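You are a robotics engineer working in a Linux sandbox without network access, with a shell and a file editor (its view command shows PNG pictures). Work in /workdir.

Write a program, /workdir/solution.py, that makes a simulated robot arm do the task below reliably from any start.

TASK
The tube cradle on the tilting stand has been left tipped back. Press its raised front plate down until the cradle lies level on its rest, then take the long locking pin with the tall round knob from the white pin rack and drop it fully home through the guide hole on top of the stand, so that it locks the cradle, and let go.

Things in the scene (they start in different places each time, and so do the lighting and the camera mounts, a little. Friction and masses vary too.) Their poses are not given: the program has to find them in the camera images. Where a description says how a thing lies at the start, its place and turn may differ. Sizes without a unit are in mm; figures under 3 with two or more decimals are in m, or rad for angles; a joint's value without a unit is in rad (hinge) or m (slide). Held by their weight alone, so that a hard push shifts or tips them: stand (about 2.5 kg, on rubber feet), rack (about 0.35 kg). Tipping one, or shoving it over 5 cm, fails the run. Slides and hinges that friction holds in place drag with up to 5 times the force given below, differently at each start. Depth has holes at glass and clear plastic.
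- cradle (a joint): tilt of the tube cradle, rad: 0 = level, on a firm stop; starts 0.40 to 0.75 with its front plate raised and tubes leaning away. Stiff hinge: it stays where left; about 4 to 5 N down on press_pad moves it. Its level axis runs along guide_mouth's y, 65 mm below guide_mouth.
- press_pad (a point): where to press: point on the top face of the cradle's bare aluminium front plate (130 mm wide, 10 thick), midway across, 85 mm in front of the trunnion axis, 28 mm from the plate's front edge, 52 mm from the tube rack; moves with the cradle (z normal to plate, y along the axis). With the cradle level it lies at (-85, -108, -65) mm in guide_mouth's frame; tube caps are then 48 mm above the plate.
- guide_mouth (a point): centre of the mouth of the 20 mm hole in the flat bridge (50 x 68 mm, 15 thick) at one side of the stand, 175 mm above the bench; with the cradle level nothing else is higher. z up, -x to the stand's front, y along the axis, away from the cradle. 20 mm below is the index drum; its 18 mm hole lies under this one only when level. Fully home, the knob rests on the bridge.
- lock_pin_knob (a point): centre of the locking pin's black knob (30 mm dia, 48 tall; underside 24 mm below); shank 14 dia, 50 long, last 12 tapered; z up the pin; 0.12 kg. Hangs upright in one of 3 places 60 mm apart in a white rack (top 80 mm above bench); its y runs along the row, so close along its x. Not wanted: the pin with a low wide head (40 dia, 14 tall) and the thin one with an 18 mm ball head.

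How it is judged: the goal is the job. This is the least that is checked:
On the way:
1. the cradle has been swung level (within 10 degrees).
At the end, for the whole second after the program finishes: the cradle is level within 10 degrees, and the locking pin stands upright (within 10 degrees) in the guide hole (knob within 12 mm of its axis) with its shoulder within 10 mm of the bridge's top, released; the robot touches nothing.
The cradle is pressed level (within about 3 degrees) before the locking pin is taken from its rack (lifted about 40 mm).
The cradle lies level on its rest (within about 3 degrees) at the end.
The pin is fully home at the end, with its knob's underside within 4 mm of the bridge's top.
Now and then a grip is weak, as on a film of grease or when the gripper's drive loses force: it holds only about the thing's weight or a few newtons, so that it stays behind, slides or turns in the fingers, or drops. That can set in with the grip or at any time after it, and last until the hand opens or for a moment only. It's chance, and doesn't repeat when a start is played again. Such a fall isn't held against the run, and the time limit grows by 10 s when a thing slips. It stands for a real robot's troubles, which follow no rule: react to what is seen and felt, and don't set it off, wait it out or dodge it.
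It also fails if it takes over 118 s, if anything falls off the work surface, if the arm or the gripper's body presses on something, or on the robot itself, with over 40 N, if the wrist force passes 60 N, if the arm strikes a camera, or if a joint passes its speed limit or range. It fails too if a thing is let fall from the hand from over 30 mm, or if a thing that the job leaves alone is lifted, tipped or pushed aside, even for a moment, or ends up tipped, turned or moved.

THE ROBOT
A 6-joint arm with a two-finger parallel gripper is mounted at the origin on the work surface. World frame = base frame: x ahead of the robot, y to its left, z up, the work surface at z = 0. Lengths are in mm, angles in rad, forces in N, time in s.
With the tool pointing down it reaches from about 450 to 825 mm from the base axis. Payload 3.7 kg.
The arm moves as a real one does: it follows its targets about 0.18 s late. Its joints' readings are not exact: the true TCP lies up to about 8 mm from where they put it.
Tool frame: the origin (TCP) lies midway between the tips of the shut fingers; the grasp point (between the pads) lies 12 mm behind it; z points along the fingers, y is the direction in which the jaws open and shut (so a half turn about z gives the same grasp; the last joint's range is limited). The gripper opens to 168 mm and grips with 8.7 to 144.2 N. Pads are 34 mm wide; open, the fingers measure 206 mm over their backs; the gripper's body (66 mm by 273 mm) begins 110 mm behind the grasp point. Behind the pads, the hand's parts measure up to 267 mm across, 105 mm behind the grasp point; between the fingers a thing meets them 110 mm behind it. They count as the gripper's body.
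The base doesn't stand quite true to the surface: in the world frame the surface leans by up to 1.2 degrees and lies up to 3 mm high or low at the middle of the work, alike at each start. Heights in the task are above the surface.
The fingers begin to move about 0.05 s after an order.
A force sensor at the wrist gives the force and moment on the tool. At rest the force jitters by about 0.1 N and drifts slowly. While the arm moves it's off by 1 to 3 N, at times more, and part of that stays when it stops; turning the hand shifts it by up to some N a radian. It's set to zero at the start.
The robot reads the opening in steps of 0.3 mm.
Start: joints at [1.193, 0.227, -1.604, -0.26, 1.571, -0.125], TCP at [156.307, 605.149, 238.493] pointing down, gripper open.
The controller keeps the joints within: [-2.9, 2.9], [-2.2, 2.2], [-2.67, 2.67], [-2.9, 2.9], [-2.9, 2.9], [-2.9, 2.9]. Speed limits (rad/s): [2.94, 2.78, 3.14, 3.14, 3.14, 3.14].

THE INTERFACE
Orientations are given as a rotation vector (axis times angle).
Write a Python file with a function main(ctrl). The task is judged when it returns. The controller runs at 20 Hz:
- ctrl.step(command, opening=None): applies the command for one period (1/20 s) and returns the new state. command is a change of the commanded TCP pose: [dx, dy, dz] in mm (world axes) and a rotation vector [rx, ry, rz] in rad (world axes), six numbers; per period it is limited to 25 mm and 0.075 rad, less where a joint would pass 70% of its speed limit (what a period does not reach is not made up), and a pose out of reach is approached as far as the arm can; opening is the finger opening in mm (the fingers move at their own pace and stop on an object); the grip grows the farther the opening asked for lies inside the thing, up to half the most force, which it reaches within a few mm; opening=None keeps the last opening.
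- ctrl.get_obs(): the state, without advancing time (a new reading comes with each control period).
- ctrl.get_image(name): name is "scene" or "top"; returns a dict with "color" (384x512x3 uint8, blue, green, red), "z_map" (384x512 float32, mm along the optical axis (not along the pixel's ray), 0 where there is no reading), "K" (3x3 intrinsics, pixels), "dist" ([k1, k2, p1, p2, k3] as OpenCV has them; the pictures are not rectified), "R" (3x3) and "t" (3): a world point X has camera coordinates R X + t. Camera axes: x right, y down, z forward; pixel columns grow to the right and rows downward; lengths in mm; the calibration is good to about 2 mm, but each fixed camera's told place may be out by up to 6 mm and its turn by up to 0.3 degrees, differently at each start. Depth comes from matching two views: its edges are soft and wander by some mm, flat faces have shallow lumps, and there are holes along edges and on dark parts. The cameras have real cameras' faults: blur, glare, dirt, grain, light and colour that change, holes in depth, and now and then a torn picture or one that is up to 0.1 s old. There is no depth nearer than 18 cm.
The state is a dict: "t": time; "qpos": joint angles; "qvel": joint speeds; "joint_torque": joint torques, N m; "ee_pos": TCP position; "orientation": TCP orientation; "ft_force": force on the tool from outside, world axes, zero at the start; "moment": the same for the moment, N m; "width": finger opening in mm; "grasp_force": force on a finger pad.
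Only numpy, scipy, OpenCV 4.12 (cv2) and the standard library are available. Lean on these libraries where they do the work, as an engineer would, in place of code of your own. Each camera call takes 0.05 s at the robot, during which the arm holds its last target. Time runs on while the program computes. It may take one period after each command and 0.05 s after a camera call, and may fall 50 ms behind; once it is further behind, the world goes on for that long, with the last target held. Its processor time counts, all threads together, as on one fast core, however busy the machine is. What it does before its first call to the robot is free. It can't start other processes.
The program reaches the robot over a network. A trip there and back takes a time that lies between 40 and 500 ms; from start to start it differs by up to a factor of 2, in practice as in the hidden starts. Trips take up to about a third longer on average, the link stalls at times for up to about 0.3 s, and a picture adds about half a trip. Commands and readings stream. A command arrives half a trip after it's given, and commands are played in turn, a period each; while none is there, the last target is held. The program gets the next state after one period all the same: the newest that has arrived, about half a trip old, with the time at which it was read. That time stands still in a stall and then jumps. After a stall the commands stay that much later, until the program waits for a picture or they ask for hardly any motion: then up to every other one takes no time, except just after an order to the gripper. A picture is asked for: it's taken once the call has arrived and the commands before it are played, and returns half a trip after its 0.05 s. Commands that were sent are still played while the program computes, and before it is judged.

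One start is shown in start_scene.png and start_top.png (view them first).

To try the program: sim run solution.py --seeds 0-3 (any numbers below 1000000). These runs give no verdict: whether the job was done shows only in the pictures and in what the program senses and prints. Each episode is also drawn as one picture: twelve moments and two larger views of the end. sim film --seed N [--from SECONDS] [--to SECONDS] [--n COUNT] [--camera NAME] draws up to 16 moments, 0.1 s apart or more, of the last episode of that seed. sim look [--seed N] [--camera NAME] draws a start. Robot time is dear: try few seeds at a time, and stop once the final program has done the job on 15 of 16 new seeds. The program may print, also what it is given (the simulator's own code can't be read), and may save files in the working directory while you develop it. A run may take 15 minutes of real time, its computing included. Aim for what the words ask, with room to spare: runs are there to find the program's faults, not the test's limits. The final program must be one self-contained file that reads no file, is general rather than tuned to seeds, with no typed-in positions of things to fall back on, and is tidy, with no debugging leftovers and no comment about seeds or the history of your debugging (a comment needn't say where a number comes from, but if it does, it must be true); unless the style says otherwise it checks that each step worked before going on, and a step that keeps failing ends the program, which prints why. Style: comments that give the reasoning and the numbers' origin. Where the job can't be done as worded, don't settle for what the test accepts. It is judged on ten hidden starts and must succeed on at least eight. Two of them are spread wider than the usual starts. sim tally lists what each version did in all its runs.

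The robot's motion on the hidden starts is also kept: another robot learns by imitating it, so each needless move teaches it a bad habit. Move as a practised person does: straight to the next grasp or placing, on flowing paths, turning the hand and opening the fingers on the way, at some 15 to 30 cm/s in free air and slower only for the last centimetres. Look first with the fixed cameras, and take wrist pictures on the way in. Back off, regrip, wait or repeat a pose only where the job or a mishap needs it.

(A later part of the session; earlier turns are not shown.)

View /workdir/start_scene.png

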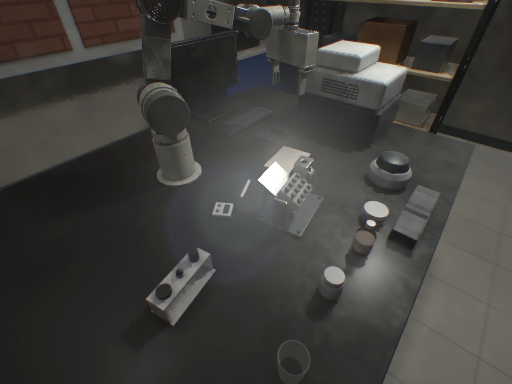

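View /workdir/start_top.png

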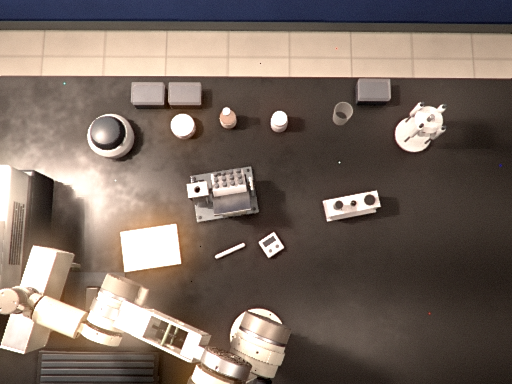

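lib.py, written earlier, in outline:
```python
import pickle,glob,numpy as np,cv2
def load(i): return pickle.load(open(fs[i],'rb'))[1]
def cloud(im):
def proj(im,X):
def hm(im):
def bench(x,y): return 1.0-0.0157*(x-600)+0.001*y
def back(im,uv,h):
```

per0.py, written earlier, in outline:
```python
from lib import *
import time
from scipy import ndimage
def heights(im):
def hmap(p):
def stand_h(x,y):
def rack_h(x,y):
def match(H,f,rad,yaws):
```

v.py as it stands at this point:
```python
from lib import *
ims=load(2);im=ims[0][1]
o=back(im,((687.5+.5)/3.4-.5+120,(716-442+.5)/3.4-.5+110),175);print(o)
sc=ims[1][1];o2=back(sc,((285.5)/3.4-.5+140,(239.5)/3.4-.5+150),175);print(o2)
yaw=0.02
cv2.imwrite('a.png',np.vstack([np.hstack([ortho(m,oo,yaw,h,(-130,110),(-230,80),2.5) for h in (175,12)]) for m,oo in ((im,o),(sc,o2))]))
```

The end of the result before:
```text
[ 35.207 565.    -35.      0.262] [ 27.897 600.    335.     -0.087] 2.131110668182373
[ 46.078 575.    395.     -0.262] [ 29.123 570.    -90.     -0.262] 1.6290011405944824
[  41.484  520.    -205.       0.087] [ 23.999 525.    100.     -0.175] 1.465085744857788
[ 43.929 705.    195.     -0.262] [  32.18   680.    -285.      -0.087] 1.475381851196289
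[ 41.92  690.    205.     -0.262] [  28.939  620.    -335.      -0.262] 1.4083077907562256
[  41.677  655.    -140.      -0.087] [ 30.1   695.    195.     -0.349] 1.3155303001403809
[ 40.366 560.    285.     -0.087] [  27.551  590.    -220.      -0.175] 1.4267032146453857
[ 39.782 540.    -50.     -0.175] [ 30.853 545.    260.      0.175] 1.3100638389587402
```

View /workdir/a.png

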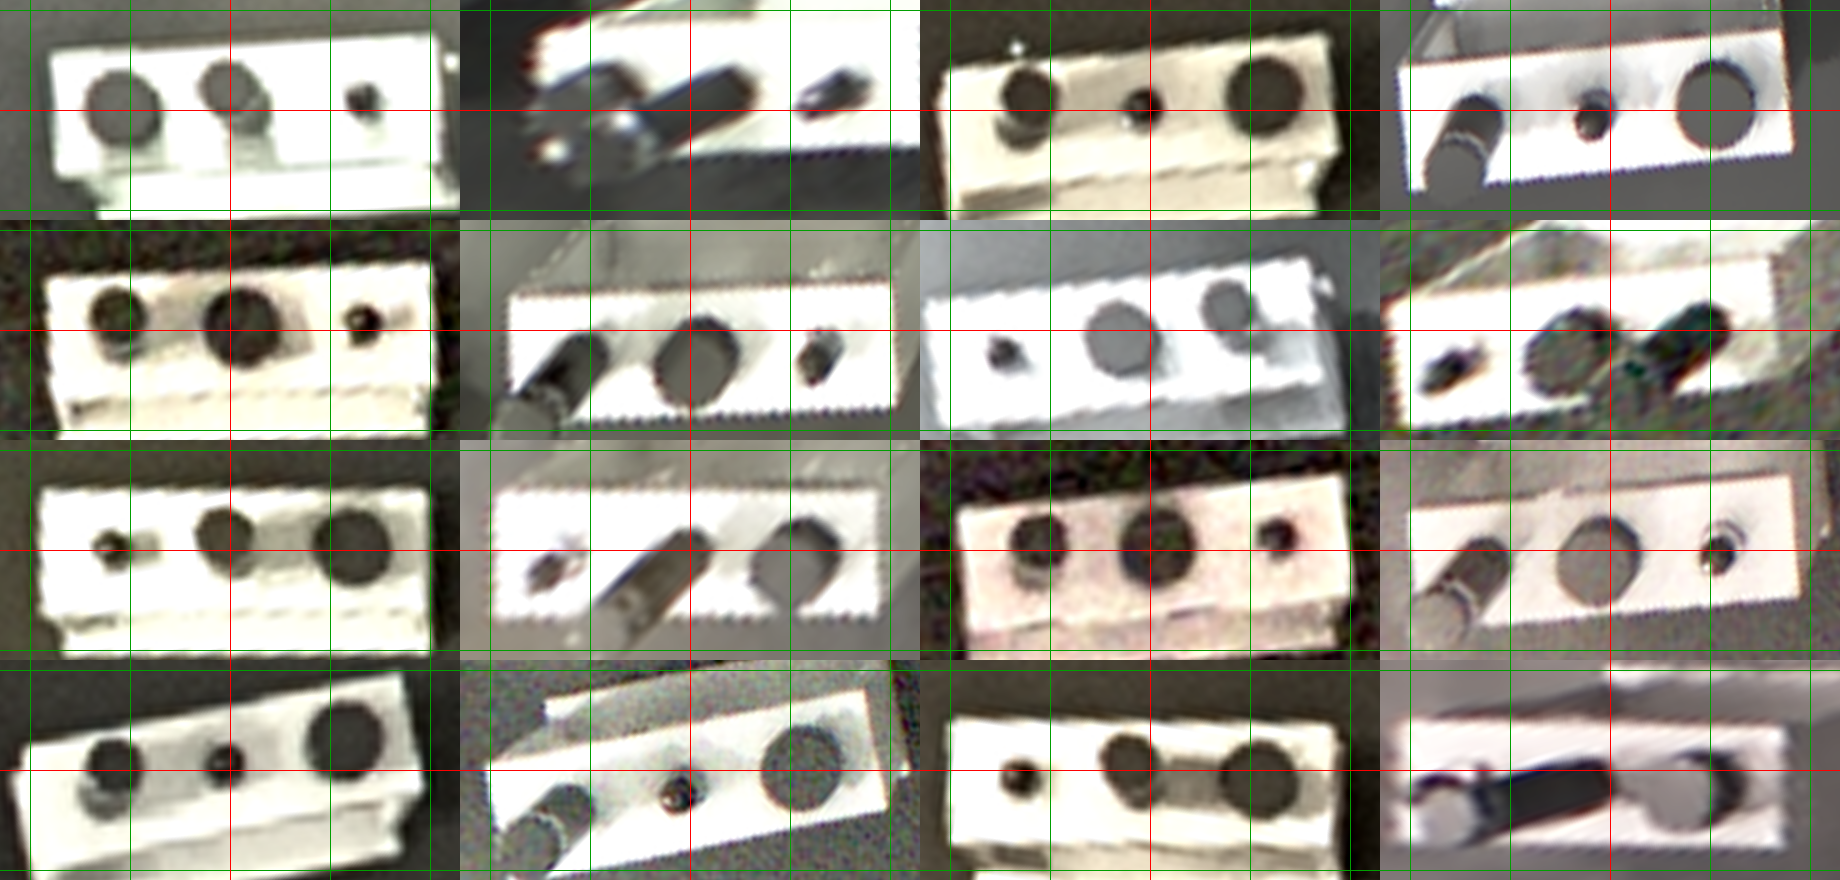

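```bash
cd /workdir; cat > per1.py <<'E'
import itertools
import cv2, numpy as np
from scipy import ndimage, optimize
from scipy.spatial.transform import Rotation

def rot_z(a):
    c,s=np.cos(a),np.sin(a); return np.array([[c,-s,0],[s,c,0],[0,0,1.]])
def bench(x,y): return 1.0-0.0157*(x-600)+0.001*y
class View:
    def __init__(s,im):
        s.K,s.R,s.t=(np.asarray(im[k],float) for k in "KRt")
        s.eye=-s.R.T@s.t
        mx,my=cv2.initUndistortRectifyMap(s.K,np.asarray(im["dist"],float),None,s.K,im["z_map"].shape[::-1],cv2.CV_32FC1)
        s.color=cv2.remap(im["color"],mx,my,cv2.INTER_CUBIC)
        s.grey=cv2.cvtColor(s.color,cv2.COLOR_BGR2GRAY).astype(np.float32)
        s.depth=cv2.remap(im["z_map"],mx,my,cv2.INTER_NEAREST)
        g=cv2.GaussianBlur(s.grey,(0,0),0.7)
        s.grad=np.dstack([cv2.Sobel(g,cv2.CV_32F,1,0),cv2.Sobel(g,cv2.CV_32F,0,1)])/8
    def project(s,X):
        p=X@(s.K@s.R).T+s.K@s.t
        return p[...,:2]/p[...,2:]
    def sample(s,img,uv):
        m=uv.reshape(-1,uv.shape[-2],2).astype(np.float32)
        return cv2.remap(img,m,None,cv2.INTER_LINEAR).reshape(uv.shape[:-1]+img.shape[2:])
    def edge_score(s,seg,shifts):
        ends=s.project(seg[None]+shifts[:,None,None,:])
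        a,d=ends[:,:,0],ends[:,:,1]-ends[:,:,0]
        uv=a[:,:,None]+d[:,:,None]*np.linspace(.1,.9,5)[:,None]
        g=s.sample(s.grad,uv.reshape(len(shifts),-1,2)).reshape(uv.shape).mean(2)
        L=np.linalg.norm(d,axis=-1)+1e-6
        r=(g[...,0]*d[...,1]-g[...,1]*d[...,0])/L
        return (np.sqrt(abs(r)+2)*np.minimum(L,8)).sum(1)
def outline(pts,closed=True,piece=25):
    pts=np.array(pts,float);out=[]
    for a,b in zip(pts,np.roll(pts,-1,0)if closed else pts[1:]):
        q=np.linspace(a,b,max(1,round(np.linalg.norm(b-a)/piece))+1);out+=list(zip(q[:-1],q[1:]))
    return np.array(out)
def rect(x0,x1,y0,y1,z,**k): return outline([(x0,y0,z),(x1,y0,z),(x1,y1,z),(x0,y1,z)],**k)
def circle(r,z,n=8):
    a=np.linspace(0,2*np.pi,n,endpoint=False);return outline(np.c_[r*np.cos(a),r*np.sin(a),np.full(n,z)])
def place(seg,x,y,yaw):
    p=seg@rot_z(yaw).T+[x,y,0];p[...,2]+=bench(p[...,0],p[...,1]);return p
def stand_edges(tilt,b=(-90,90,-198,36,14),br=(-34,34)):
    c,s=np.cos(tilt),np.sin(tilt);P=lambda r,y:(-r*c,y,110+r*s)
    return np.concatenate([rect(-25,25,*br,175,piece=17),circle(10.5,175),rect(*b),outline([P(35,-43),P(113,-43),P(113,-173),P(35,-173)],False)])
def grid(r,st):
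    g=np.arange(-r,r+.01,st);return np.array([(a,b,0) for a in g for b in g])
def draw(v,seg,S=6,pad=12):
    uv=v.project(seg);lo=np.maximum(uv.reshape(-1,2).mean(0).astype(int)-55,0)
    c=cv2.warpAffine(v.color,np.array([[S,0,-lo[0]*S],[0,S,-lo[1]*S]],float),(110*S,110*S),flags=cv2.INTER_CUBIC)
    for a,b in (uv-lo)*S*16: cv2.line(c,tuple(a.astype(int)),tuple(b.astype(int)),(0,0,255),1,cv2.LINE_AA,4)
    return c
E
cat > v.py <<'E'
from lib import load
from per1 import *
import per0,time
np.set_printoptions(precision=2,suppress=True,linewidth=150)
out=[];fits=[]
for i in range(8):
    ims=load(i);s,r,H=per0.coarse(ims[0][1]);top,sc=View(ims[0][1]),View(ims[1][1])
    t=time.time();G=grid(20,2.5)
    best=[]
    for a in s[3]+np.radians(np.arange(-10,11,2)):
        q=top.edge_score(place(stand_edges(.57),s[1],s[2],a),G);best.append((q.max(),*(s[1:3]+G[q.argmax(),:2]),a))
    _,x,y,a=max(best);G=grid(20,2.5);best=[]
    for tl in np.arange(.3,.86,.04):
        q=sc.edge_score(place(stand_edges(tl),x,y,a),G);best.append((q.max()+top.edge_score(place(stand_edges(tl),x,y,a),np.zeros((1,3)))[0],*(G[q.argmax(),:2]+[x,y]),tl))
    _,x2,y2,tl=max(best);Z=np.zeros((1,3))
    def f(p): 
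        e=stand_edges(p[5]/100);return -(top.edge_score(place(e,p[0],p[1],p[4]/100),Z)+sc.edge_score(place(e,p[2],p[3],p[4]/100),Z))[0]
    p0=np.array([x,y,x2,y2,a*100,tl*100]);R=optimize.minimize(f,p0,method='Nelder-Mead',options=dict(initial_simplex=np.vstack([p0,p0+1.5*np.eye(6)]),xatol=.1,fatol=.5));p=R.x
    print(s[1:],p0,p,R.fun,time.time()-t);fits.append((top,sc,p))
    e=stand_edges(p[5]/100);out.append(np.hstack([draw(top,place(e,p[0],p[1],p[4]/100),4),draw(sc,place(e,p[2],p[3],p[4]/100),4)]))
cv2.imwrite('a.png',np.hstack([np.vstack(out[:4]),np.vstack(out[4:])]))
def f(b):
    return -sum((t.edge_score(place(stand_edges(p[5]/100,b[:5],b[5:]),p[0],p[1],p[4]/100),Z)+s.edge_score(place(stand_edges(p[5]/100,b[:5],b[5:]),p[2],p[3],p[4]/100),Z))[0] for t,s,p in fits)
b0=np.array([-90,90,-198,36,14,-34,34.]);print(optimize.minimize(f,b0,method='Nelder-Mead',options=dict(initial_simplex=np.vstack([b0,b0+1.5*np.eye(7)]),xatol=.1,fatol=.5)).x)
E
python3 v.py
```

View /workdir/a.png

```text
[565.   -35.     0.26] [560.   -30.   570.   -45.    22.69  58.  ] [560.8  -29.46 570.18 -44.1   22.3   56.45] -4429.369328739933 0.48738646507263184
[575.   395.    -0.26] [562.5  397.5  555.   400.   -22.69  70.  ] [562.34 396.85 553.44 399.39 -21.27  71.03] -3652.8215459550975 0.5415592193603516
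[ 520.   -205.      0.09] [ 520.   -197.5   522.5  -192.5     1.75   50.  ] [ 520.34 -196.78  521.16 -192.1     3.52   49.33] -4672.587938440194 0.3334653377532959
[705.   195.    -0.26] [695.   192.5  685.   195.   -26.18  62.  ] [692.96 192.01 685.1  194.82 -25.42  63.07] -3691.207315040761 0.5553069114685059
[690.   205.    -0.26] [672.5  205.   672.5  210.   -22.69  62.  ] [670.45 204.76 671.29 210.52 -22.09  63.03] -3868.488001019577 0.44470906257629395
[ 655.   -140.     -0.09] [ 645.   -135.    645.   -137.5    -8.73   62.  ] [ 642.72 -135.12  647.14 -137.32  -11.74   69.11] -4698.298586722201 0.5363888740539551
[560.   285.    -0.09] [555.   282.5  560.   287.5   -5.24  46.  ] [556.12 281.98 560.15 287.32  -6.89  46.77] -3536.343794918821 0.4758641719818115
[540.   -50.    -0.17] [527.5  -50.   525.   -47.5  -13.96  58.  ] [526.71 -51.05 525.43 -47.73 -14.43  60.54] -4204.818181493166 0.7139172554016113
[ -90.45   89.46 -200.01   37.54   13.94  -35.37   36.49]
```

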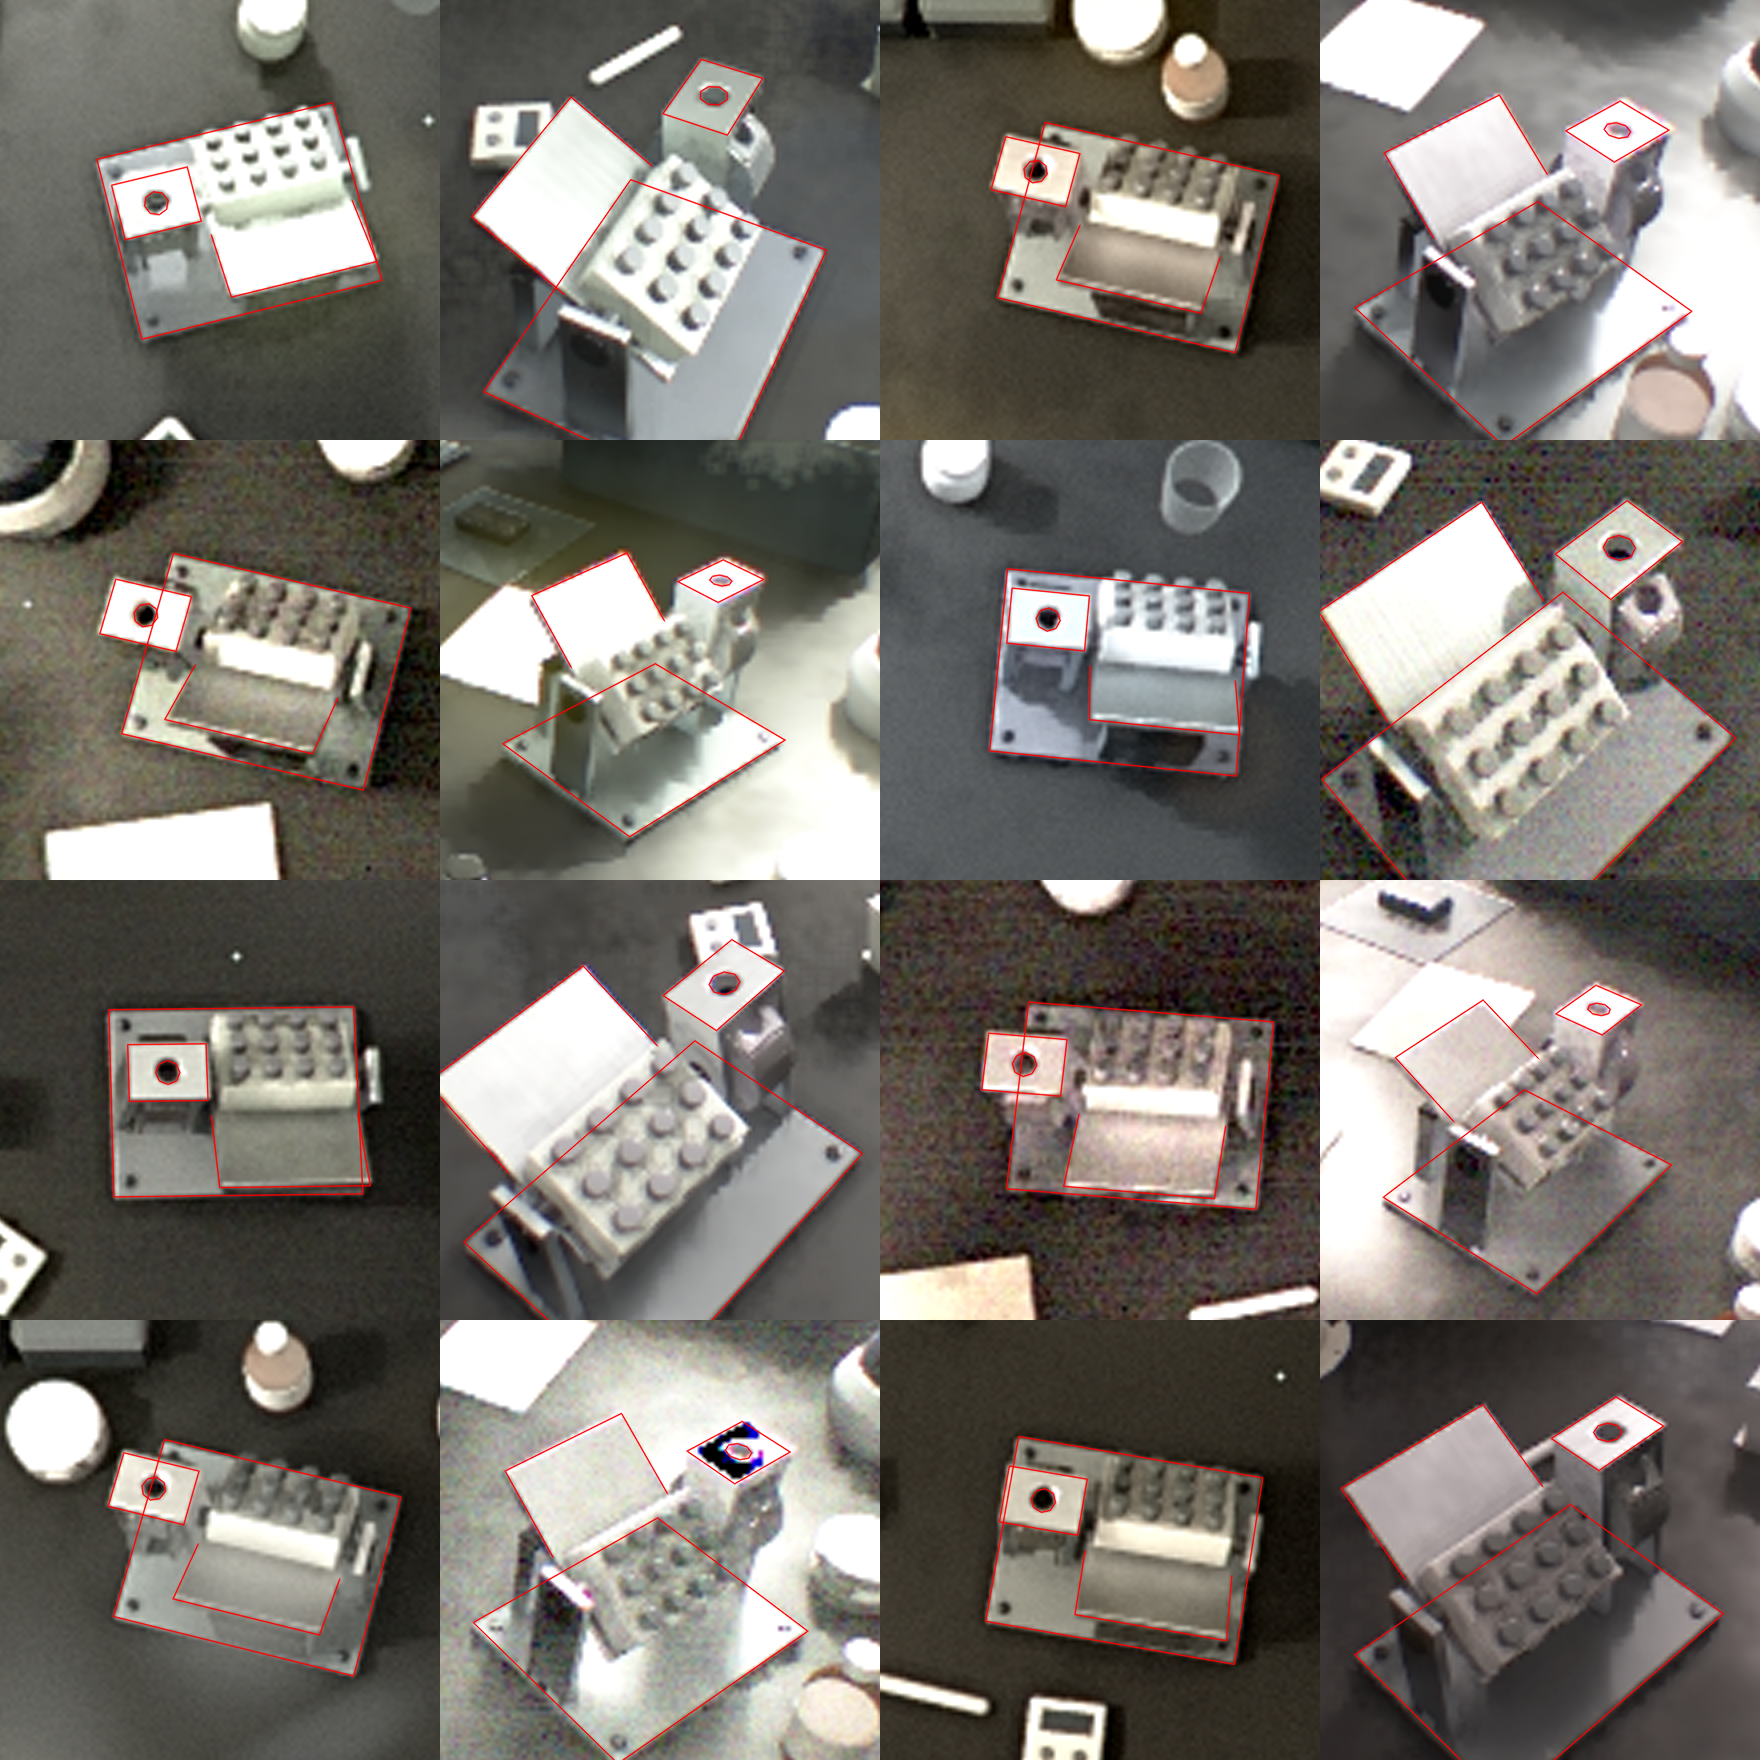

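```bash
cd /workdir; cat >> per1.py <<'E'
def cylinder(view,c,r,z0,z1):
    """silhouette of an upright cylinder, c world base point"""
    a0=np.arctan2(*(view.eye-c)[1::-1]);a=a0+np.linspace(-np.pi/2,np.pi/2,5)
    near=np.c_[r*np.cos(a),r*np.sin(a),np.full(5,z0)];far=near*[-1,-1,0]+[0,0,z1]
    return outline(np.vstack([near,far]),piece=20)+c
HEADS=((15,0,48),(20,0,14),(8,9,12))
def rack_edges(view,x,y,yaw,order,L=96,W=30):
    e=[place(rect(-W,W,-L,L,80),x,y,yaw)]
    for k,s in zip(order,(-60,0,60)):
        e.append(cylinder(view,place(np.array([0,s,80.]),x,y,yaw),*HEADS[k]))
    return np.concatenate(e)
Z=np.zeros((1,3))
def polish(f,p0,step=1.5):
    p0=np.array(p0,float)
    return optimize.minimize(lambda p:-f(p),p0,method='Nelder-Mead',options=dict(initial_simplex=np.vstack([p0,p0+step*np.eye(len(p0))]),xatol=.15,fatol=1)).x
def fit_stand(top,sc,s):
    G=grid(20,2.5);best=[]
    for a in s[3]+np.radians(np.arange(-10,11,2)):
        q=top.edge_score(place(stand_edges(.57),s[1],s[2],a),G);best.append((q.max(),*(s[1:3]+G[q.argmax(),:2]),a))
    _,x,y,a=max(best);best=[]
    for tl in np.arange(.3,.86,.04):
        q=sc.edge_score(place(stand_edges(tl),x,y,a),G);best.append((q.max()+top.edge_score(place(stand_edges(tl),x,y,a),Z)[0],*(G[q.argmax(),:2]+[x,y]),tl))
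    _,x2,y2,tl=max(best)
    def f(p): 
        e=stand_edges(p[5]/100);return (top.edge_score(place(e,p[0],p[1],p[4]/100),Z)+sc.edge_score(place(e,p[2],p[3],p[4]/100),Z))[0]
    return polish(f,[x,y,x2,y2,a*100,tl*100])/[1,1,1,1,100,100]
def fit_rack(top,sc,r):
    G=grid(15,2.5);best=[]
    for a in r[3]+np.radians(np.arange(-12,13,2)):
        q=top.edge_score(place(rect(-30,30,-96,96,80),r[1],r[2],a),G);best.append((q.max(),*(r[1:3]+G[q.argmax(),:2]),a))
    _,x,y,a=max(best);best=[];G=grid(25,2.5);g=grid(3,1.5)
    for o in itertools.permutations(range(3)):
        q=sc.edge_score(rack_edges(sc,x,y,a,o),G);t=top.edge_score(rack_edges(top,x,y,a,o),g);best.append((q.max()+t.max(),q.max(),t.max(),*(G[q.argmax(),:2]+[x,y]),o))
    best.sort(reverse=True);print(np.array([b[:3] for b in best[:3]]).round().tolist())
    x2,y2,o=best[0][3:]
    f=lambda p:(top.edge_score(rack_edges(top,p[0],p[1],p[4]/100,o),Z)+sc.edge_score(rack_edges(sc,p[2],p[3],p[4]/100,o),Z))[0]
    return polish(f,[x,y,x2,y2,a*100])/[1,1,1,1,100],o
E
cat > v.py <<'E'
from lib import load
from per1 import *
import per0,time
np.set_printoptions(precision=2,suppress=True,linewidth=150)
out=[]
for i in range(8):
    ims=load(i);s,r,H=per0.coarse(ims[0][1]);top,sc=View(ims[0][1]),View(ims[1][1])
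    p,o=fit_rack(top,sc,r);print(p,o,p[2:4]-p[:2])
    out.append(np.hstack([draw(top,rack_edges(top,p[0],p[1],p[4],o),4)[100:340],draw(sc,rack_edges(sc,p[2],p[3],p[4],o),4)[100:340]]))
cv2.imwrite('a.png',np.hstack([np.vstack(out[:4]),np.vstack(out[4:])]))
E
python3 v.py
```

View /workdir/a.png

```text
[[2264.0, 921.0, 1342.0], [2087.0, 863.0, 1224.0], [2084.0, 844.0, 1240.0]]
[601.01 326.66 608.1  314.19  -0.04] (2, 0, 1) [  7.09 -12.47]
[[3099.0, 1603.0, 1496.0], [2824.0, 1412.0, 1412.0], [2800.0, 1437.0, 1363.0]]
[568.42 -95.61 557.72 -93.22  -0.22] (2, 1, 0) [-10.7    2.39]
[[2640.0, 1225.0, 1415.0], [2415.0, 1084.0, 1331.0], [2345.0, 1076.0, 1269.0]]
[524.86  98.17 523.95 101.9   -0.17] (1, 0, 2) [-0.91  3.73]
[[3254.0, 1787.0, 1468.0], [2994.0, 1629.0, 1365.0], [2909.0, 1537.0, 1372.0]]
[ 680.62 -280.99  672.27 -282.59    0.11] (1, 2, 0) [-8.35 -1.59]
[[3466.0, 1990.0, 1476.0], [3117.0, 1759.0, 1358.0], [3029.0, 1661.0, 1368.0]]
[ 620.54 -330.11  622.18 -328.15   -0.16] (1, 2, 0) [1.65 1.97]
[[2580.0, 1207.0, 1372.0], [2381.0, 1109.0, 1272.0], [2303.0, 1070.0, 1233.0]]
[693.16 208.68 693.04 207.9   -0.23] (0, 1, 2) [-0.12 -0.78]
[[3104.0, 1608.0, 1496.0], [2839.0, 1400.0, 1438.0], [2836.0, 1446.0, 1390.0]]
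[ 588.31 -222.66  588.87 -216.82   -0.09] (2, 1, 0) [0.56 5.84]
[[2662.0, 1053.0, 1609.0], [2471.0, 964.0, 1507.0], [2366.0, 910.0, 1456.0]]
[538.1  263.24 536.95 268.32   0.16] (1, 0, 2) [-1.15  5.08]
```

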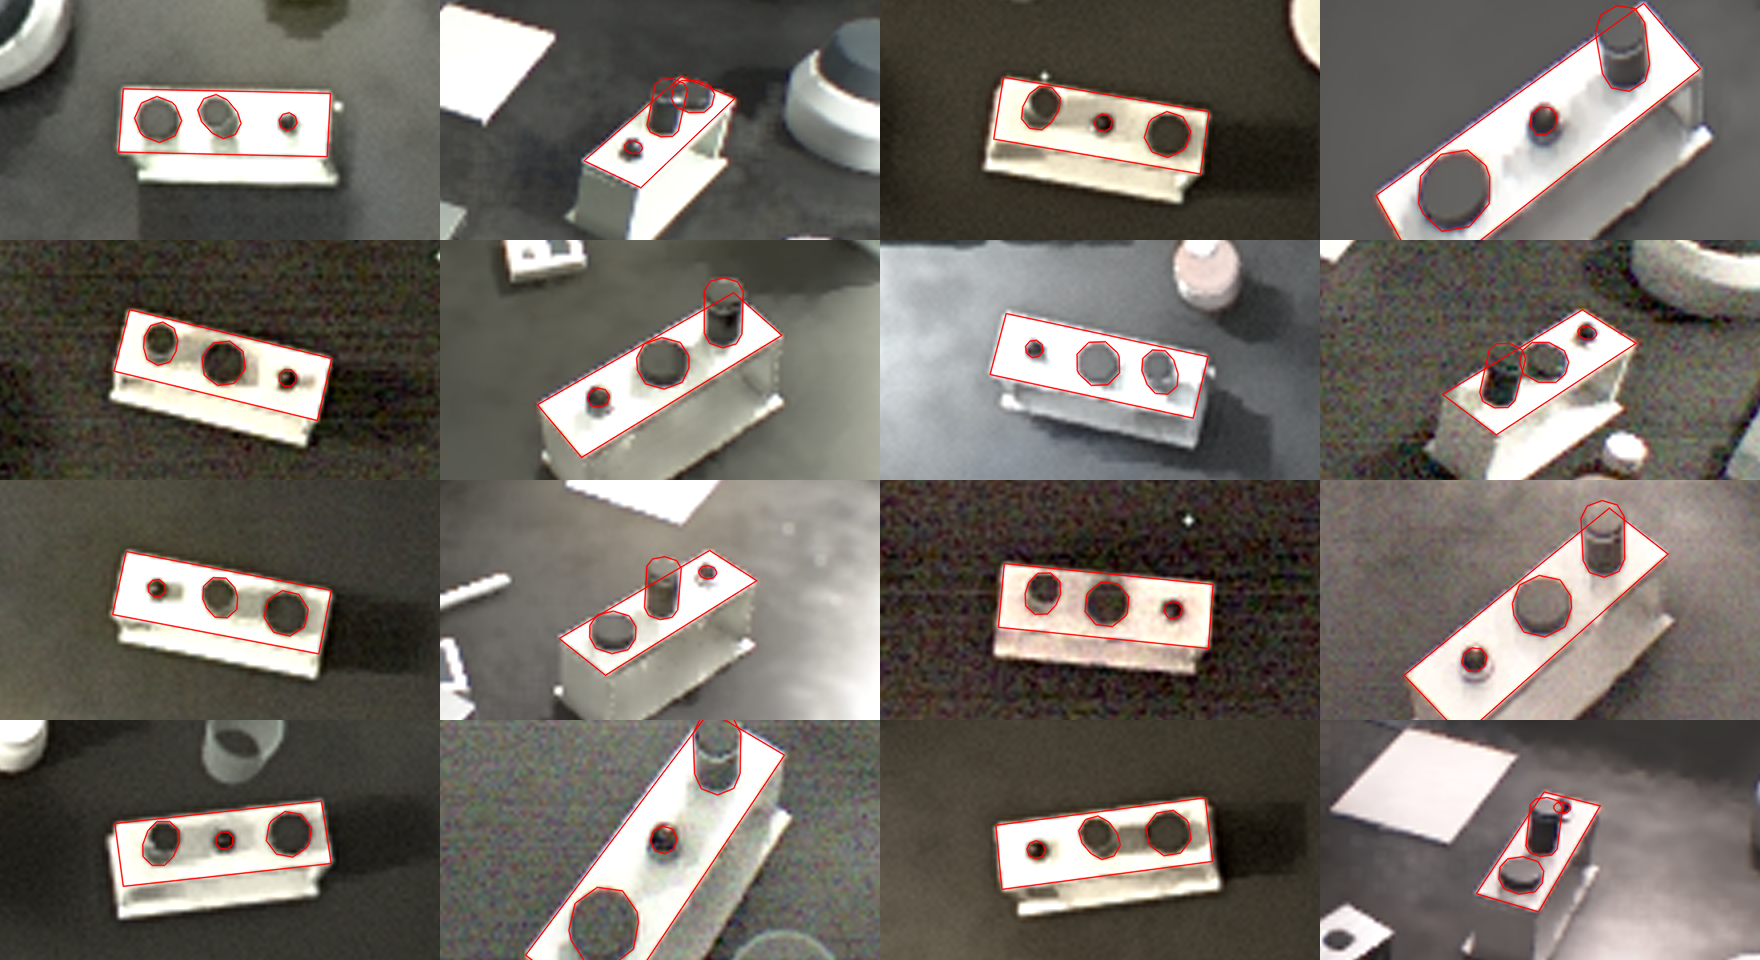

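```bash
cd /workdir; cat > rec.txt <<'E'


_main = main
class _Rec:
    def __init__(s, c): s.c=c; s.log=[]; s.ims=[]
    def step(s, cmd, opening=None):
        o=s.c.step(cmd, opening); s.log.append((np.array(cmd,float), opening, o)); return o
    def get_obs(s): return s.c.get_obs()
    def get_image(s, n):
        im=s.c.get_image(n); s.ims.append((n, im, s.c.get_obs(), len(s.log))); return im
def main(ctrl):
    import pickle, os, time
    r=_Rec(ctrl)
    try: _main(r)
    finally:
        f='data/run_%d_%d.pkl'%(time.time()%1e6, os.getpid()); print(f)
        pickle.dump((r.log, r.ims), open(f,'wb'))
E
( cat per1.py; sed -e '1d' -e "/^if __name__/,\$d" per0.py; sed -n '/^def cloud/,/return (P/p' lib.py; cat <<'E'
def main(ctrl):
    np.set_printoptions(precision=2,suppress=True)
    a=ctrl.get_image('top');b=ctrl.get_image('scene');s,r,H=coarse(a);top,sc=View(a),View(b)
    S=fit_stand(top,sc,s);Rk,o=fit_rack(top,sc,r);print(S,Rk,o)
    ob=ctrl.get_obs();st=dict(p=ob['ee_pos'].copy(),R=Rotation.from_rotvec(ob['orientation']))
    def down(yaw): return Rotation.from_euler('z',yaw+np.pi/2)*Rotation.from_euler('x',np.pi)
    def move(p,R,op=None,v=200):
        d=p-st['p'];w=(R*st['R'].inv()).as_rotvec();n=int(max(np.linalg.norm(d)/v,np.linalg.norm(w)/.8)*30)+4
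        u=np.linspace(0,1,n+1);u=np.diff(3*u*u-2*u**3)
        for k in u: ctrl.step(np.r_[d*k,w*k],op)
        st['p']=p.copy();st['R']=R
    def snap():
        for _ in range(8): ctrl.step(np.zeros(6))
        ctrl.get_image('top');ctrl.get_image('scene');print(ctrl.get_obs()['ee_pos']-st['p'])
    x,y=(S[:2]+S[2:4])/2;yaw,tl=S[4:]
    arc=lambda t:place(np.array([-90*np.cos(t)+6,-108,110+90*np.sin(t)]),x,y,yaw)
    R=down(yaw)
    move(arc(tl)+[0,0,70],R,0);snap()
    move(arc(tl)+[0,0,12],R);move(arc(tl),R,v=30)
    t=tl
    while t>-.25:
        t-=(1.2 if t>.15 else .3)/90;p=arc(t);ob=ctrl.step(np.r_[p-st['p'],0,0,0]);st['p']=p
        if ob['ft_force'][2]>30:break
    print(t,ob['ee_pos'],arc(0))
    snap()
    move(st['p']+[0,0,130],R,70)
    k=place(np.array([0,(-60,0,60)[o.index(0)],104.]),*(Rk[:2]+Rk[2:4])/2,Rk[4]);R2=down(Rk[4])
    move(k+[0,0,130],R2);move(k+[0,0,35],R2);snap();move(k+[0,0,-8],R2,v=60);snap()
    for w in np.r_[np.linspace(60,24,25),[20]*8]: ctrl.step(np.zeros(6),w)
    snap()
    move(k+[0,0,160],R2,v=100);snap()
    h=place(np.array([0,0,175+50+16+12.]),x,y,yaw);move(h,R);snap()
E
cat rec.txt ) > exp1.py; sim run exp1.py --seeds 0-2
```

```text
seed 0: stopped at 17.46 s: the force at the wrist passed 60 N (17.46 s, 1.35 s of it while the program computed)
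  peaks (forces smoothed over 0.04 s; joint_speed as a share of its limit): {'wrist_N': 60.06, 'joint_speed': 0.13}
  printed:
    [[3254.0, 1787.0, 1468.0], [2994.0, 1629.0, 1365.0], [2909.0, 1537.0, 1372.0]]
    [692.97 192.04 685.13 194.8   -0.25   0.63] [ 680.62 -280.99  672.27 -282.59    0.11] (1, 2, 0)
    [0.08 0.2  0.49]
    -0.12969523521418475 [582.18 109.97 106.23] [580.59 110.01 111.41]
    data/run_218017_2771.pkl
seed 1: stopped at 16.86 s: the force at the wrist passed 60 N (16.86 s, 1.08 s of it while the program computed)
  peaks (forces smoothed over 0.04 s; joint_speed as a share of its limit): {'wrist_N': 60.24, 'joint_speed': 0.19}
  printed:
    [[2264.0, 921.0, 1342.0], [2087.0, 863.0, 1224.0], [2084.0, 844.0, 1240.0]]
    [560.82 -29.45 570.21 -44.11   0.22   0.56] [601.01 326.66 608.1  314.19  -0.04] (2, 0, 1)
    [0.08 0.18 0.5 ]
    -0.10537187387330325 [ 508.22 -161.56  107.83] [ 507.46 -160.68  112.29]
    data/run_218016_2774.pkl
seed 2: stopped at 14.64 s: the force at the wrist passed 60 N (14.64 s, 1.17 s of it while the program computed)
  peaks (forces smoothed over 0.04 s; joint_speed as a share of its limit): {'wrist_N': 60.2, 'joint_speed': 0.13}
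  printed:
    [[3099.0, 1603.0, 1496.0], [2824.0, 1412.0, 1412.0], [2800.0, 1437.0, 1363.0]]
    [562.34 396.84 553.45 399.37  -0.21   0.71] [568.42 -95.61 557.72 -93.22  -0.22] (2, 1, 0)
    [0.07 0.21 0.5 ]
    -0.12291513080221472 [454.02 310.73 108.02] [452.98 310.28 113.62]
    data/run_218012_2776.pkl
seed 0 drawn, picture: /workdir/pics/film_11_0.png
seed 1 drawn, picture: /workdir/pics/film_11_1.png
seed 2 drawn, picture: /workdir/pics/film_11_2.png
3 run
```

```bash
cd /workdir; cat > lg.py <<'E'
import pickle,sys,numpy as np
np.set_printoptions(precision=1,suppress=True,linewidth=170)
log,ims=pickle.load(open(sys.argv[1],'rb'))
p=ims[0][2]['ee_pos'].copy()
a,b,st=[int(x) for x in sys.argv[2:5]]
P=p+np.cumsum([l[0][:3] for l in log],0)
for i in list(range(len(log)))[a:b or None:st]:
    c,op,o=log[i];print(i,'%.2f'%o['t'],P[i],o['ee_pos'],o['ft_force'],op,'%.1f %.1f'%(o['width'],o['grasp_force']))
E
python3 lg.py data/run_218017_2771.pkl -130 -30 4;python3 lg.py data/run_218017_2771.pkl -30 0 1; python3 lg.py data/run_218012_2776.pkl -130 0 3
```

View /workdir/pics/film_11_0.png

```text
132 10.78 [597.3 105.7 168. ] [596.8 105.8 186.3] [-0.9 -0.4 -0.8] None 0.3 0.0
136 10.97 [597.3 105.7 164.7] [597.1 105.8 176.9] [ 0.  -0.  -0.7] None 0.3 0.0
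140 11.18 [596.  106.  162.3] [597.9 105.9 175.1] [-0.7  0.1 -0.3] None 0.3 0.0
144 11.38 [593.4 106.7 158.3] [597.5 105.9 170. ] [-0.4 -0.2 -0.3] None 0.3 0.0
148 11.55 [591.1 107.3 154.2] [598.2 105.9 167.5] [-0.9 -0.6  8.9] None 0.3 3.4
152 11.75 [589.  107.8 149.9] [598.7 105.9 166.3] [-1.4 -0.2 14.4] None 0.3 5.1
156 11.97 [587.1 108.3 145.6] [596.1 106.4 162. ] [-1.2  1.8 13.4] None 0.3 5.1
160 12.16 [585.5 108.7 141.1] [594.  106.9 158.5] [-2.6  1.9 13.6] None 0.3 5.1
164 12.32 [584.1 109.1 136.5] [592.4 107.3 155.6] [-3.1  1.8 13.6] None 0.3 5.1
168 12.55 [582.9 109.4 131.9] [589.8 107.9 150.4] [-3.6  1.6 13.7] None 0.3 5.1
172 12.77 [581.9 109.7 127.2] [587.8 108.4 145.5] [-4.7  1.4 13.3] None 0.3 5.1
176 12.97 [581.4 109.8 123.4] [586.1 108.8 140.8] [-4.8  0.7 13.3] None 0.3 5.1
180 13.18 [581.2 109.8 122.2] [584.6 109.2 135.7] [-5.9  1.3 12.8] None 0.3 5.1
184 13.34 [581.1 109.9 121. ] [583.6 109.4 131.9] [-6.9  1.  12.5] None 0.3 5.1
188 13.56 [581.  109.9 119.8] [582.5 109.6 126.7] [-6.9  1.6 11.5] None 0.3 5.0
192 13.78 [580.9 109.9 118.6] [582.  109.7 124.1] [-7.   1.2 11.5] None 0.3 5.0
196 13.97 [580.8 110.  117.4] [581.9 109.8 123. ] [-7.7  1.4 11.9] None 0.3 5.0
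200 14.17 [580.7 110.  116.2] [581.8 109.8 121.8] [-7.2  1.8 11.5] None 0.3 5.0
204 14.38 [580.7 110.  115. ] [581.6 109.8 120.5] [-7.9  1.5 11.5] None 0.6 5.0
208 14.57 [580.6 110.  113.8] [581.5 109.9 119.3] [-8.   1.2 11.4] None 0.6 5.0
212 14.70 [580.6 110.  112.6] [581.4 109.9 118.5] [-7.9  1.4 11. ] None 0.6 5.0
216 14.89 [580.6 110.  111.4] [581.3 109.9 117.3] [-8.1  1.4 11.1] None 0.6 5.0
220 15.14 [580.6 110.  110.2] [581.2 109.9 115.7] [-8.4  1.6 10.9] None 0.6 5.0
224 15.36 [580.6 110.  109. ] [581.1 109.9 114.4] [-8.2  1.5 10.7] None 0.6 5.0
228 15.55 [580.7 110.  107.8] [581.1 109.9 113.2] [-8.3  1.2 10.4] None 0.6 5.0
232 15.78 [580.7 110.  106.6] [581.1 109.9 111.9] [-7.6  1.7 10.3] None 0.6 5.0
233 15.82 [580.7 110.  106.3] [581.1 109.9 111.6] [-7.7  1.6 10.3] None 0.6 5.0
234 15.88 [580.7 110.  106. ] [581.1 109.9 111.3] [-7.8  1.6 10.5] None 0.6 5.0
235 15.93 [580.8 110.  105.7] [581.1 109.9 111. ] [-7.9  1.9 10.1] None 0.6 5.0
236 15.97 [580.8 110.  105.4] [581.1 109.9 110.7] [-7.8  2.1 10.4] None 0.6 5.0
237 16.01 [580.8 110.  105.1] [581.1 109.9 110.5] [-7.7  1.9 10.5] None 0.6 5.0
238 16.04 [580.8 110.  104.8] [581.1 109.9 110.3] [-7.9  1.5 10.5] None 0.6 5.0
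239 16.09 [580.8 109.9 104.5] [581.1 109.9 110. ] [-8.   1.9 10.5] None 0.6 5.0
240 16.18 [580.9 109.9 104.2] [581.1 109.9 109.4] [-8.4  1.7 10.4] None 0.6 5.0
241 16.23 [580.9 109.9 103.9] [581.1 109.9 109.1] [-8.2  1.8 10.3] None 0.6 5.0
242 16.27 [580.9 109.9 103.6] [581.1 109.9 108.8] [-8.4  1.8 10.5] None 0.6 5.0
243 16.32 [580.9 109.9 103.3] [581.1 109.9 108.5] [-8.8  1.8 10.5] None 0.6 5.0
244 16.38 [581.  109.9 103. ] [581.  109.9 108.1] [-9.2  1.7 10.3] None 0.6 5.0
245 16.40 [581.  109.9 102.7] [581.  109.9 108. ] [-9.3  1.7 10.4] None 0.6 5.0
246 16.40 [581.  109.9 102.4] [581.  109.9 108. ] [-9.3  1.7 10.4] None 0.6 5.0
247 16.52 [581.  109.9 102.2] [581.1 109.9 107.3] [-8.8  1.9 10.6] None 0.6 5.0
248 16.53 [581.1 109.9 101.9] [581.1 109.9 107.2] [-8.3  1.8  9.9] None 0.6 5.0
249 16.57 [581.1 109.9 101.6] [581.1 109.9 106.9] [-8.9  1.6 10.1] None 0.6 5.0
250 16.62 [581.1 109.9 101.3] [581.1 109.9 106.6] [-8.9  1.8 10. ] None 0.6 5.0
251 16.72 [581.2 109.9 101. ] [581.2 109.9 106.3] [-17.1   1.2  23. ] None 0.6 11.4
252 16.77 [581.2 109.9 100.7] [581.5 109.9 106.3] [-17.2   0.1  21.9] None 0.6 10.9
253 16.82 [581.2 109.8 100.4] [581.7 109.9 106.3] [-18.3  -0.1  25.7] None 0.6 12.8
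254 16.88 [581.3 109.8 100.1] [581.9 110.  106.3] [-19.   -0.3  27.8] None 0.6 13.8
255 16.93 [581.3 109.8  99.8] [582.2 110.  106.2] [-19.7  -0.7  30.2] None 0.6 15.1
256 16.93 [581.3 109.8  99.8] [582.2 110.  106.2] [-19.7  -0.7  30.2] None 0.6 15.1
257 16.96 [581.3 109.8  99.8] [582.3 110.  106.2] [-20.6  -0.9  31.6] None 0.6 15.8
258 17.01 [581.3 109.8  99.8] [582.6 110.  106.2] [-21.2  -1.1  34.2] None 0.6 17.0
259 17.12 [581.3 109.8  99.8] [583.1 110.  106.1] [-23.   -0.7  39.5] None 0.6 19.4
260 17.17 [581.3 109.8  99.8] [583.4 110.  106.1] [-24.   -0.9  41.6] None 0.6 20.6
261 17.22 [581.3 109.8  99.8] [583.6 110.  106.1] [-24.7  -0.9  43.5] None 0.6 21.7
100 8.03 [474.3 305.7 173.8] [474.6 306.  184.3] [ 0.2 -0.3  0.6] None 0.3 0.0
103 8.15 [474.3 305.7 172.1] [474.8 306.1 182.7] [ 0.2 -0.5  0.6] None 0.3 0.0
106 8.31 [472.8 306.  170.2] [474.5 306.  179.2] [-0.1  0.1 -0.3] None 0.3 0.0
109 8.49 [470.6 306.5 167.4] [474.3 305.9 175.2] [ 0.6 -0.7 -0.3] None 0.3 0.0
112 8.63 [468.5 306.9 164.5] [474.7 306.  173.6] [ 0.  -2.   4.8] None 0.3 1.9
115 8.74 [466.6 307.3 161.5] [474.8 306.1 173. ] [ 0.  -0.8  7.5] None 0.3 2.7
118 8.92 [464.8 307.7 158.4] [473.  306.3 170.4] [-0.1  0.6  7.5] None 0.3 2.7
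121 9.04 [463.1 308.1 155.3] [471.2 306.6 168.1] [-0.8  0.2  7.8] None 0.3 2.7
124 9.24 [461.5 308.4 152.1] [468.5 307.2 164.1] [-1.1  0.1  7.1] None 0.3 2.7
127 9.37 [460.1 308.8 148.9] [466.9 307.5 161.6] [-1.4  0.3  7.6] None 0.3 2.7
130 9.54 [458.7 309.  145.5] [464.9 307.9 158. ] [-1.9 -0.7  7.2] None 0.3 2.7
133 9.62 [457.5 309.3 142.2] [464.1 308.1 156.4] [-2.1 -0.3  7.4] None 0.3 2.7
136 9.83 [456.5 309.5 138.8] [461.8 308.5 151.7] [-2.1 -0.2  7.1] None 0.3 2.7
139 9.93 [455.6 309.7 135.3] [460.9 308.7 149.7] [-2.8 -0.4  6.5] None 0.3 2.7
142 10.12 [454.8 309.9 131.8] [459.5 309.  146.1] [-2.4 -0.9  6.9] None 0.3 2.7
145 10.28 [454.2 310.  128.3] [458.2 309.3 142.6] [-2.9 -0.4  6.7] None 0.3 2.7
148 10.41 [453.8 310.1 125.6] [457.3 309.5 139.7] [-3.4 -0.4  6.9] None 0.3 2.7
151 10.59 [453.7 310.1 124.7] [456.2 309.7 135.4] [-3.5 -0.4  6.6] None 0.3 2.6
154 10.72 [453.5 310.2 123.8] [455.4 309.9 132.2] [-3.2  0.3  6.3] None 0.3 2.6
157 10.89 [453.5 310.2 122.9] [454.6 310.  128.3] [-3.8 -0.2  6.3] None 0.3 2.6
160 10.97 [453.4 310.2 122. ] [454.3 310.  126.9] [-3.5 -0.   6. ] None 0.3 2.6
163 11.17 [453.3 310.2 121.1] [454.2 310.1 125.5] [-4.1 -0.4  6.1] None 0.3 2.5
166 11.31 [453.2 310.2 120.2] [454.1 310.1 124.7] [-4.  -0.5  6.4] None 0.3 2.5
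169 11.48 [453.2 310.2 119.3] [454.  310.2 123.6] [-4.1 -0.4  6.1] None 0.3 2.5
172 11.61 [453.1 310.3 118.4] [453.9 310.2 122.8] [-4.5 -0.1  5.9] None 0.3 2.5
175 11.79 [453.1 310.3 117.5] [453.8 310.2 121.7] [-4.  -0.2  6.2] None 0.3 2.5
178 11.94 [453.  310.3 116.6] [453.7 310.2 120.8] [-3.8 -0.4  6.1] None 0.3 2.5
181 12.08 [453.  310.3 115.7] [453.6 310.2 120. ] [-3.9 -0.2  5.9] None 0.3 2.5
184 12.23 [453.  310.3 114.9] [453.5 310.2 119. ] [-3.9 -0.4  5.9] None 0.3 2.5
187 12.38 [453.  310.3 114. ] [453.5 310.2 118.2] [-3.9  0.   5.6] None 0.3 2.5
190 12.54 [453.  310.3 113.1] [453.4 310.3 117.2] [-4.4 -0.2  5.6] None 0.3 2.5
193 12.68 [453.  310.3 112.2] [453.4 310.3 116.3] [-4.4 -0.3  5.7] None 0.3 2.5
196 12.82 [453.  310.3 111.3] [453.4 310.3 115.4] [-4.7 -0.   5.8] None 0.3 2.5
199 12.97 [453.  310.3 110.4] [453.3 310.3 114.5] [-5.  -0.2  5.6] None 0.3 2.5
202 13.12 [453.1 310.3 109.5] [453.3 310.3 113.6] [-4.8 -0.1  5.6] None 0.3 2.5
205 13.28 [453.1 310.3 108.6] [453.3 310.3 112.6] [-4.9  0.   5.4] None 0.3 2.5
208 13.44 [453.2 310.2 107.7] [453.3 310.3 111.7] [-4.7 -0.4  5.3] None 0.3 2.5
211 13.53 [453.2 310.2 106.8] [453.3 310.3 111.1] [-5.2 -0.1  5.4] None 0.3 2.5
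214 13.74 [453.3 310.2 105.9] [453.3 310.3 109.8] [-5.1 -0.4  4.9] None 0.3 2.5
217 13.86 [453.4 310.2 105. ] [453.3 310.3 109.1] [-4.9 -0.6  4.9] None 0.3 2.5
220 14.03 [453.5 310.2 104.1] [453.4 310.4 108.2] [-15.1  -5.2  19. ] None 0.6 9.6
223 14.18 [453.6 310.2 103.2] [453.7 310.6 108.1] [-19.6  -7.5  27.3] None 0.6 13.5
226 14.28 [453.6 310.1 102.6] [454.1 310.8 108. ] [-22.   -8.5  33.3] None 0.6 16.7
229 14.43 [453.6 310.1 102.6] [454.8 311.2 107.9] [-25.4 -10.   42.1] None 0.6 21.0
```

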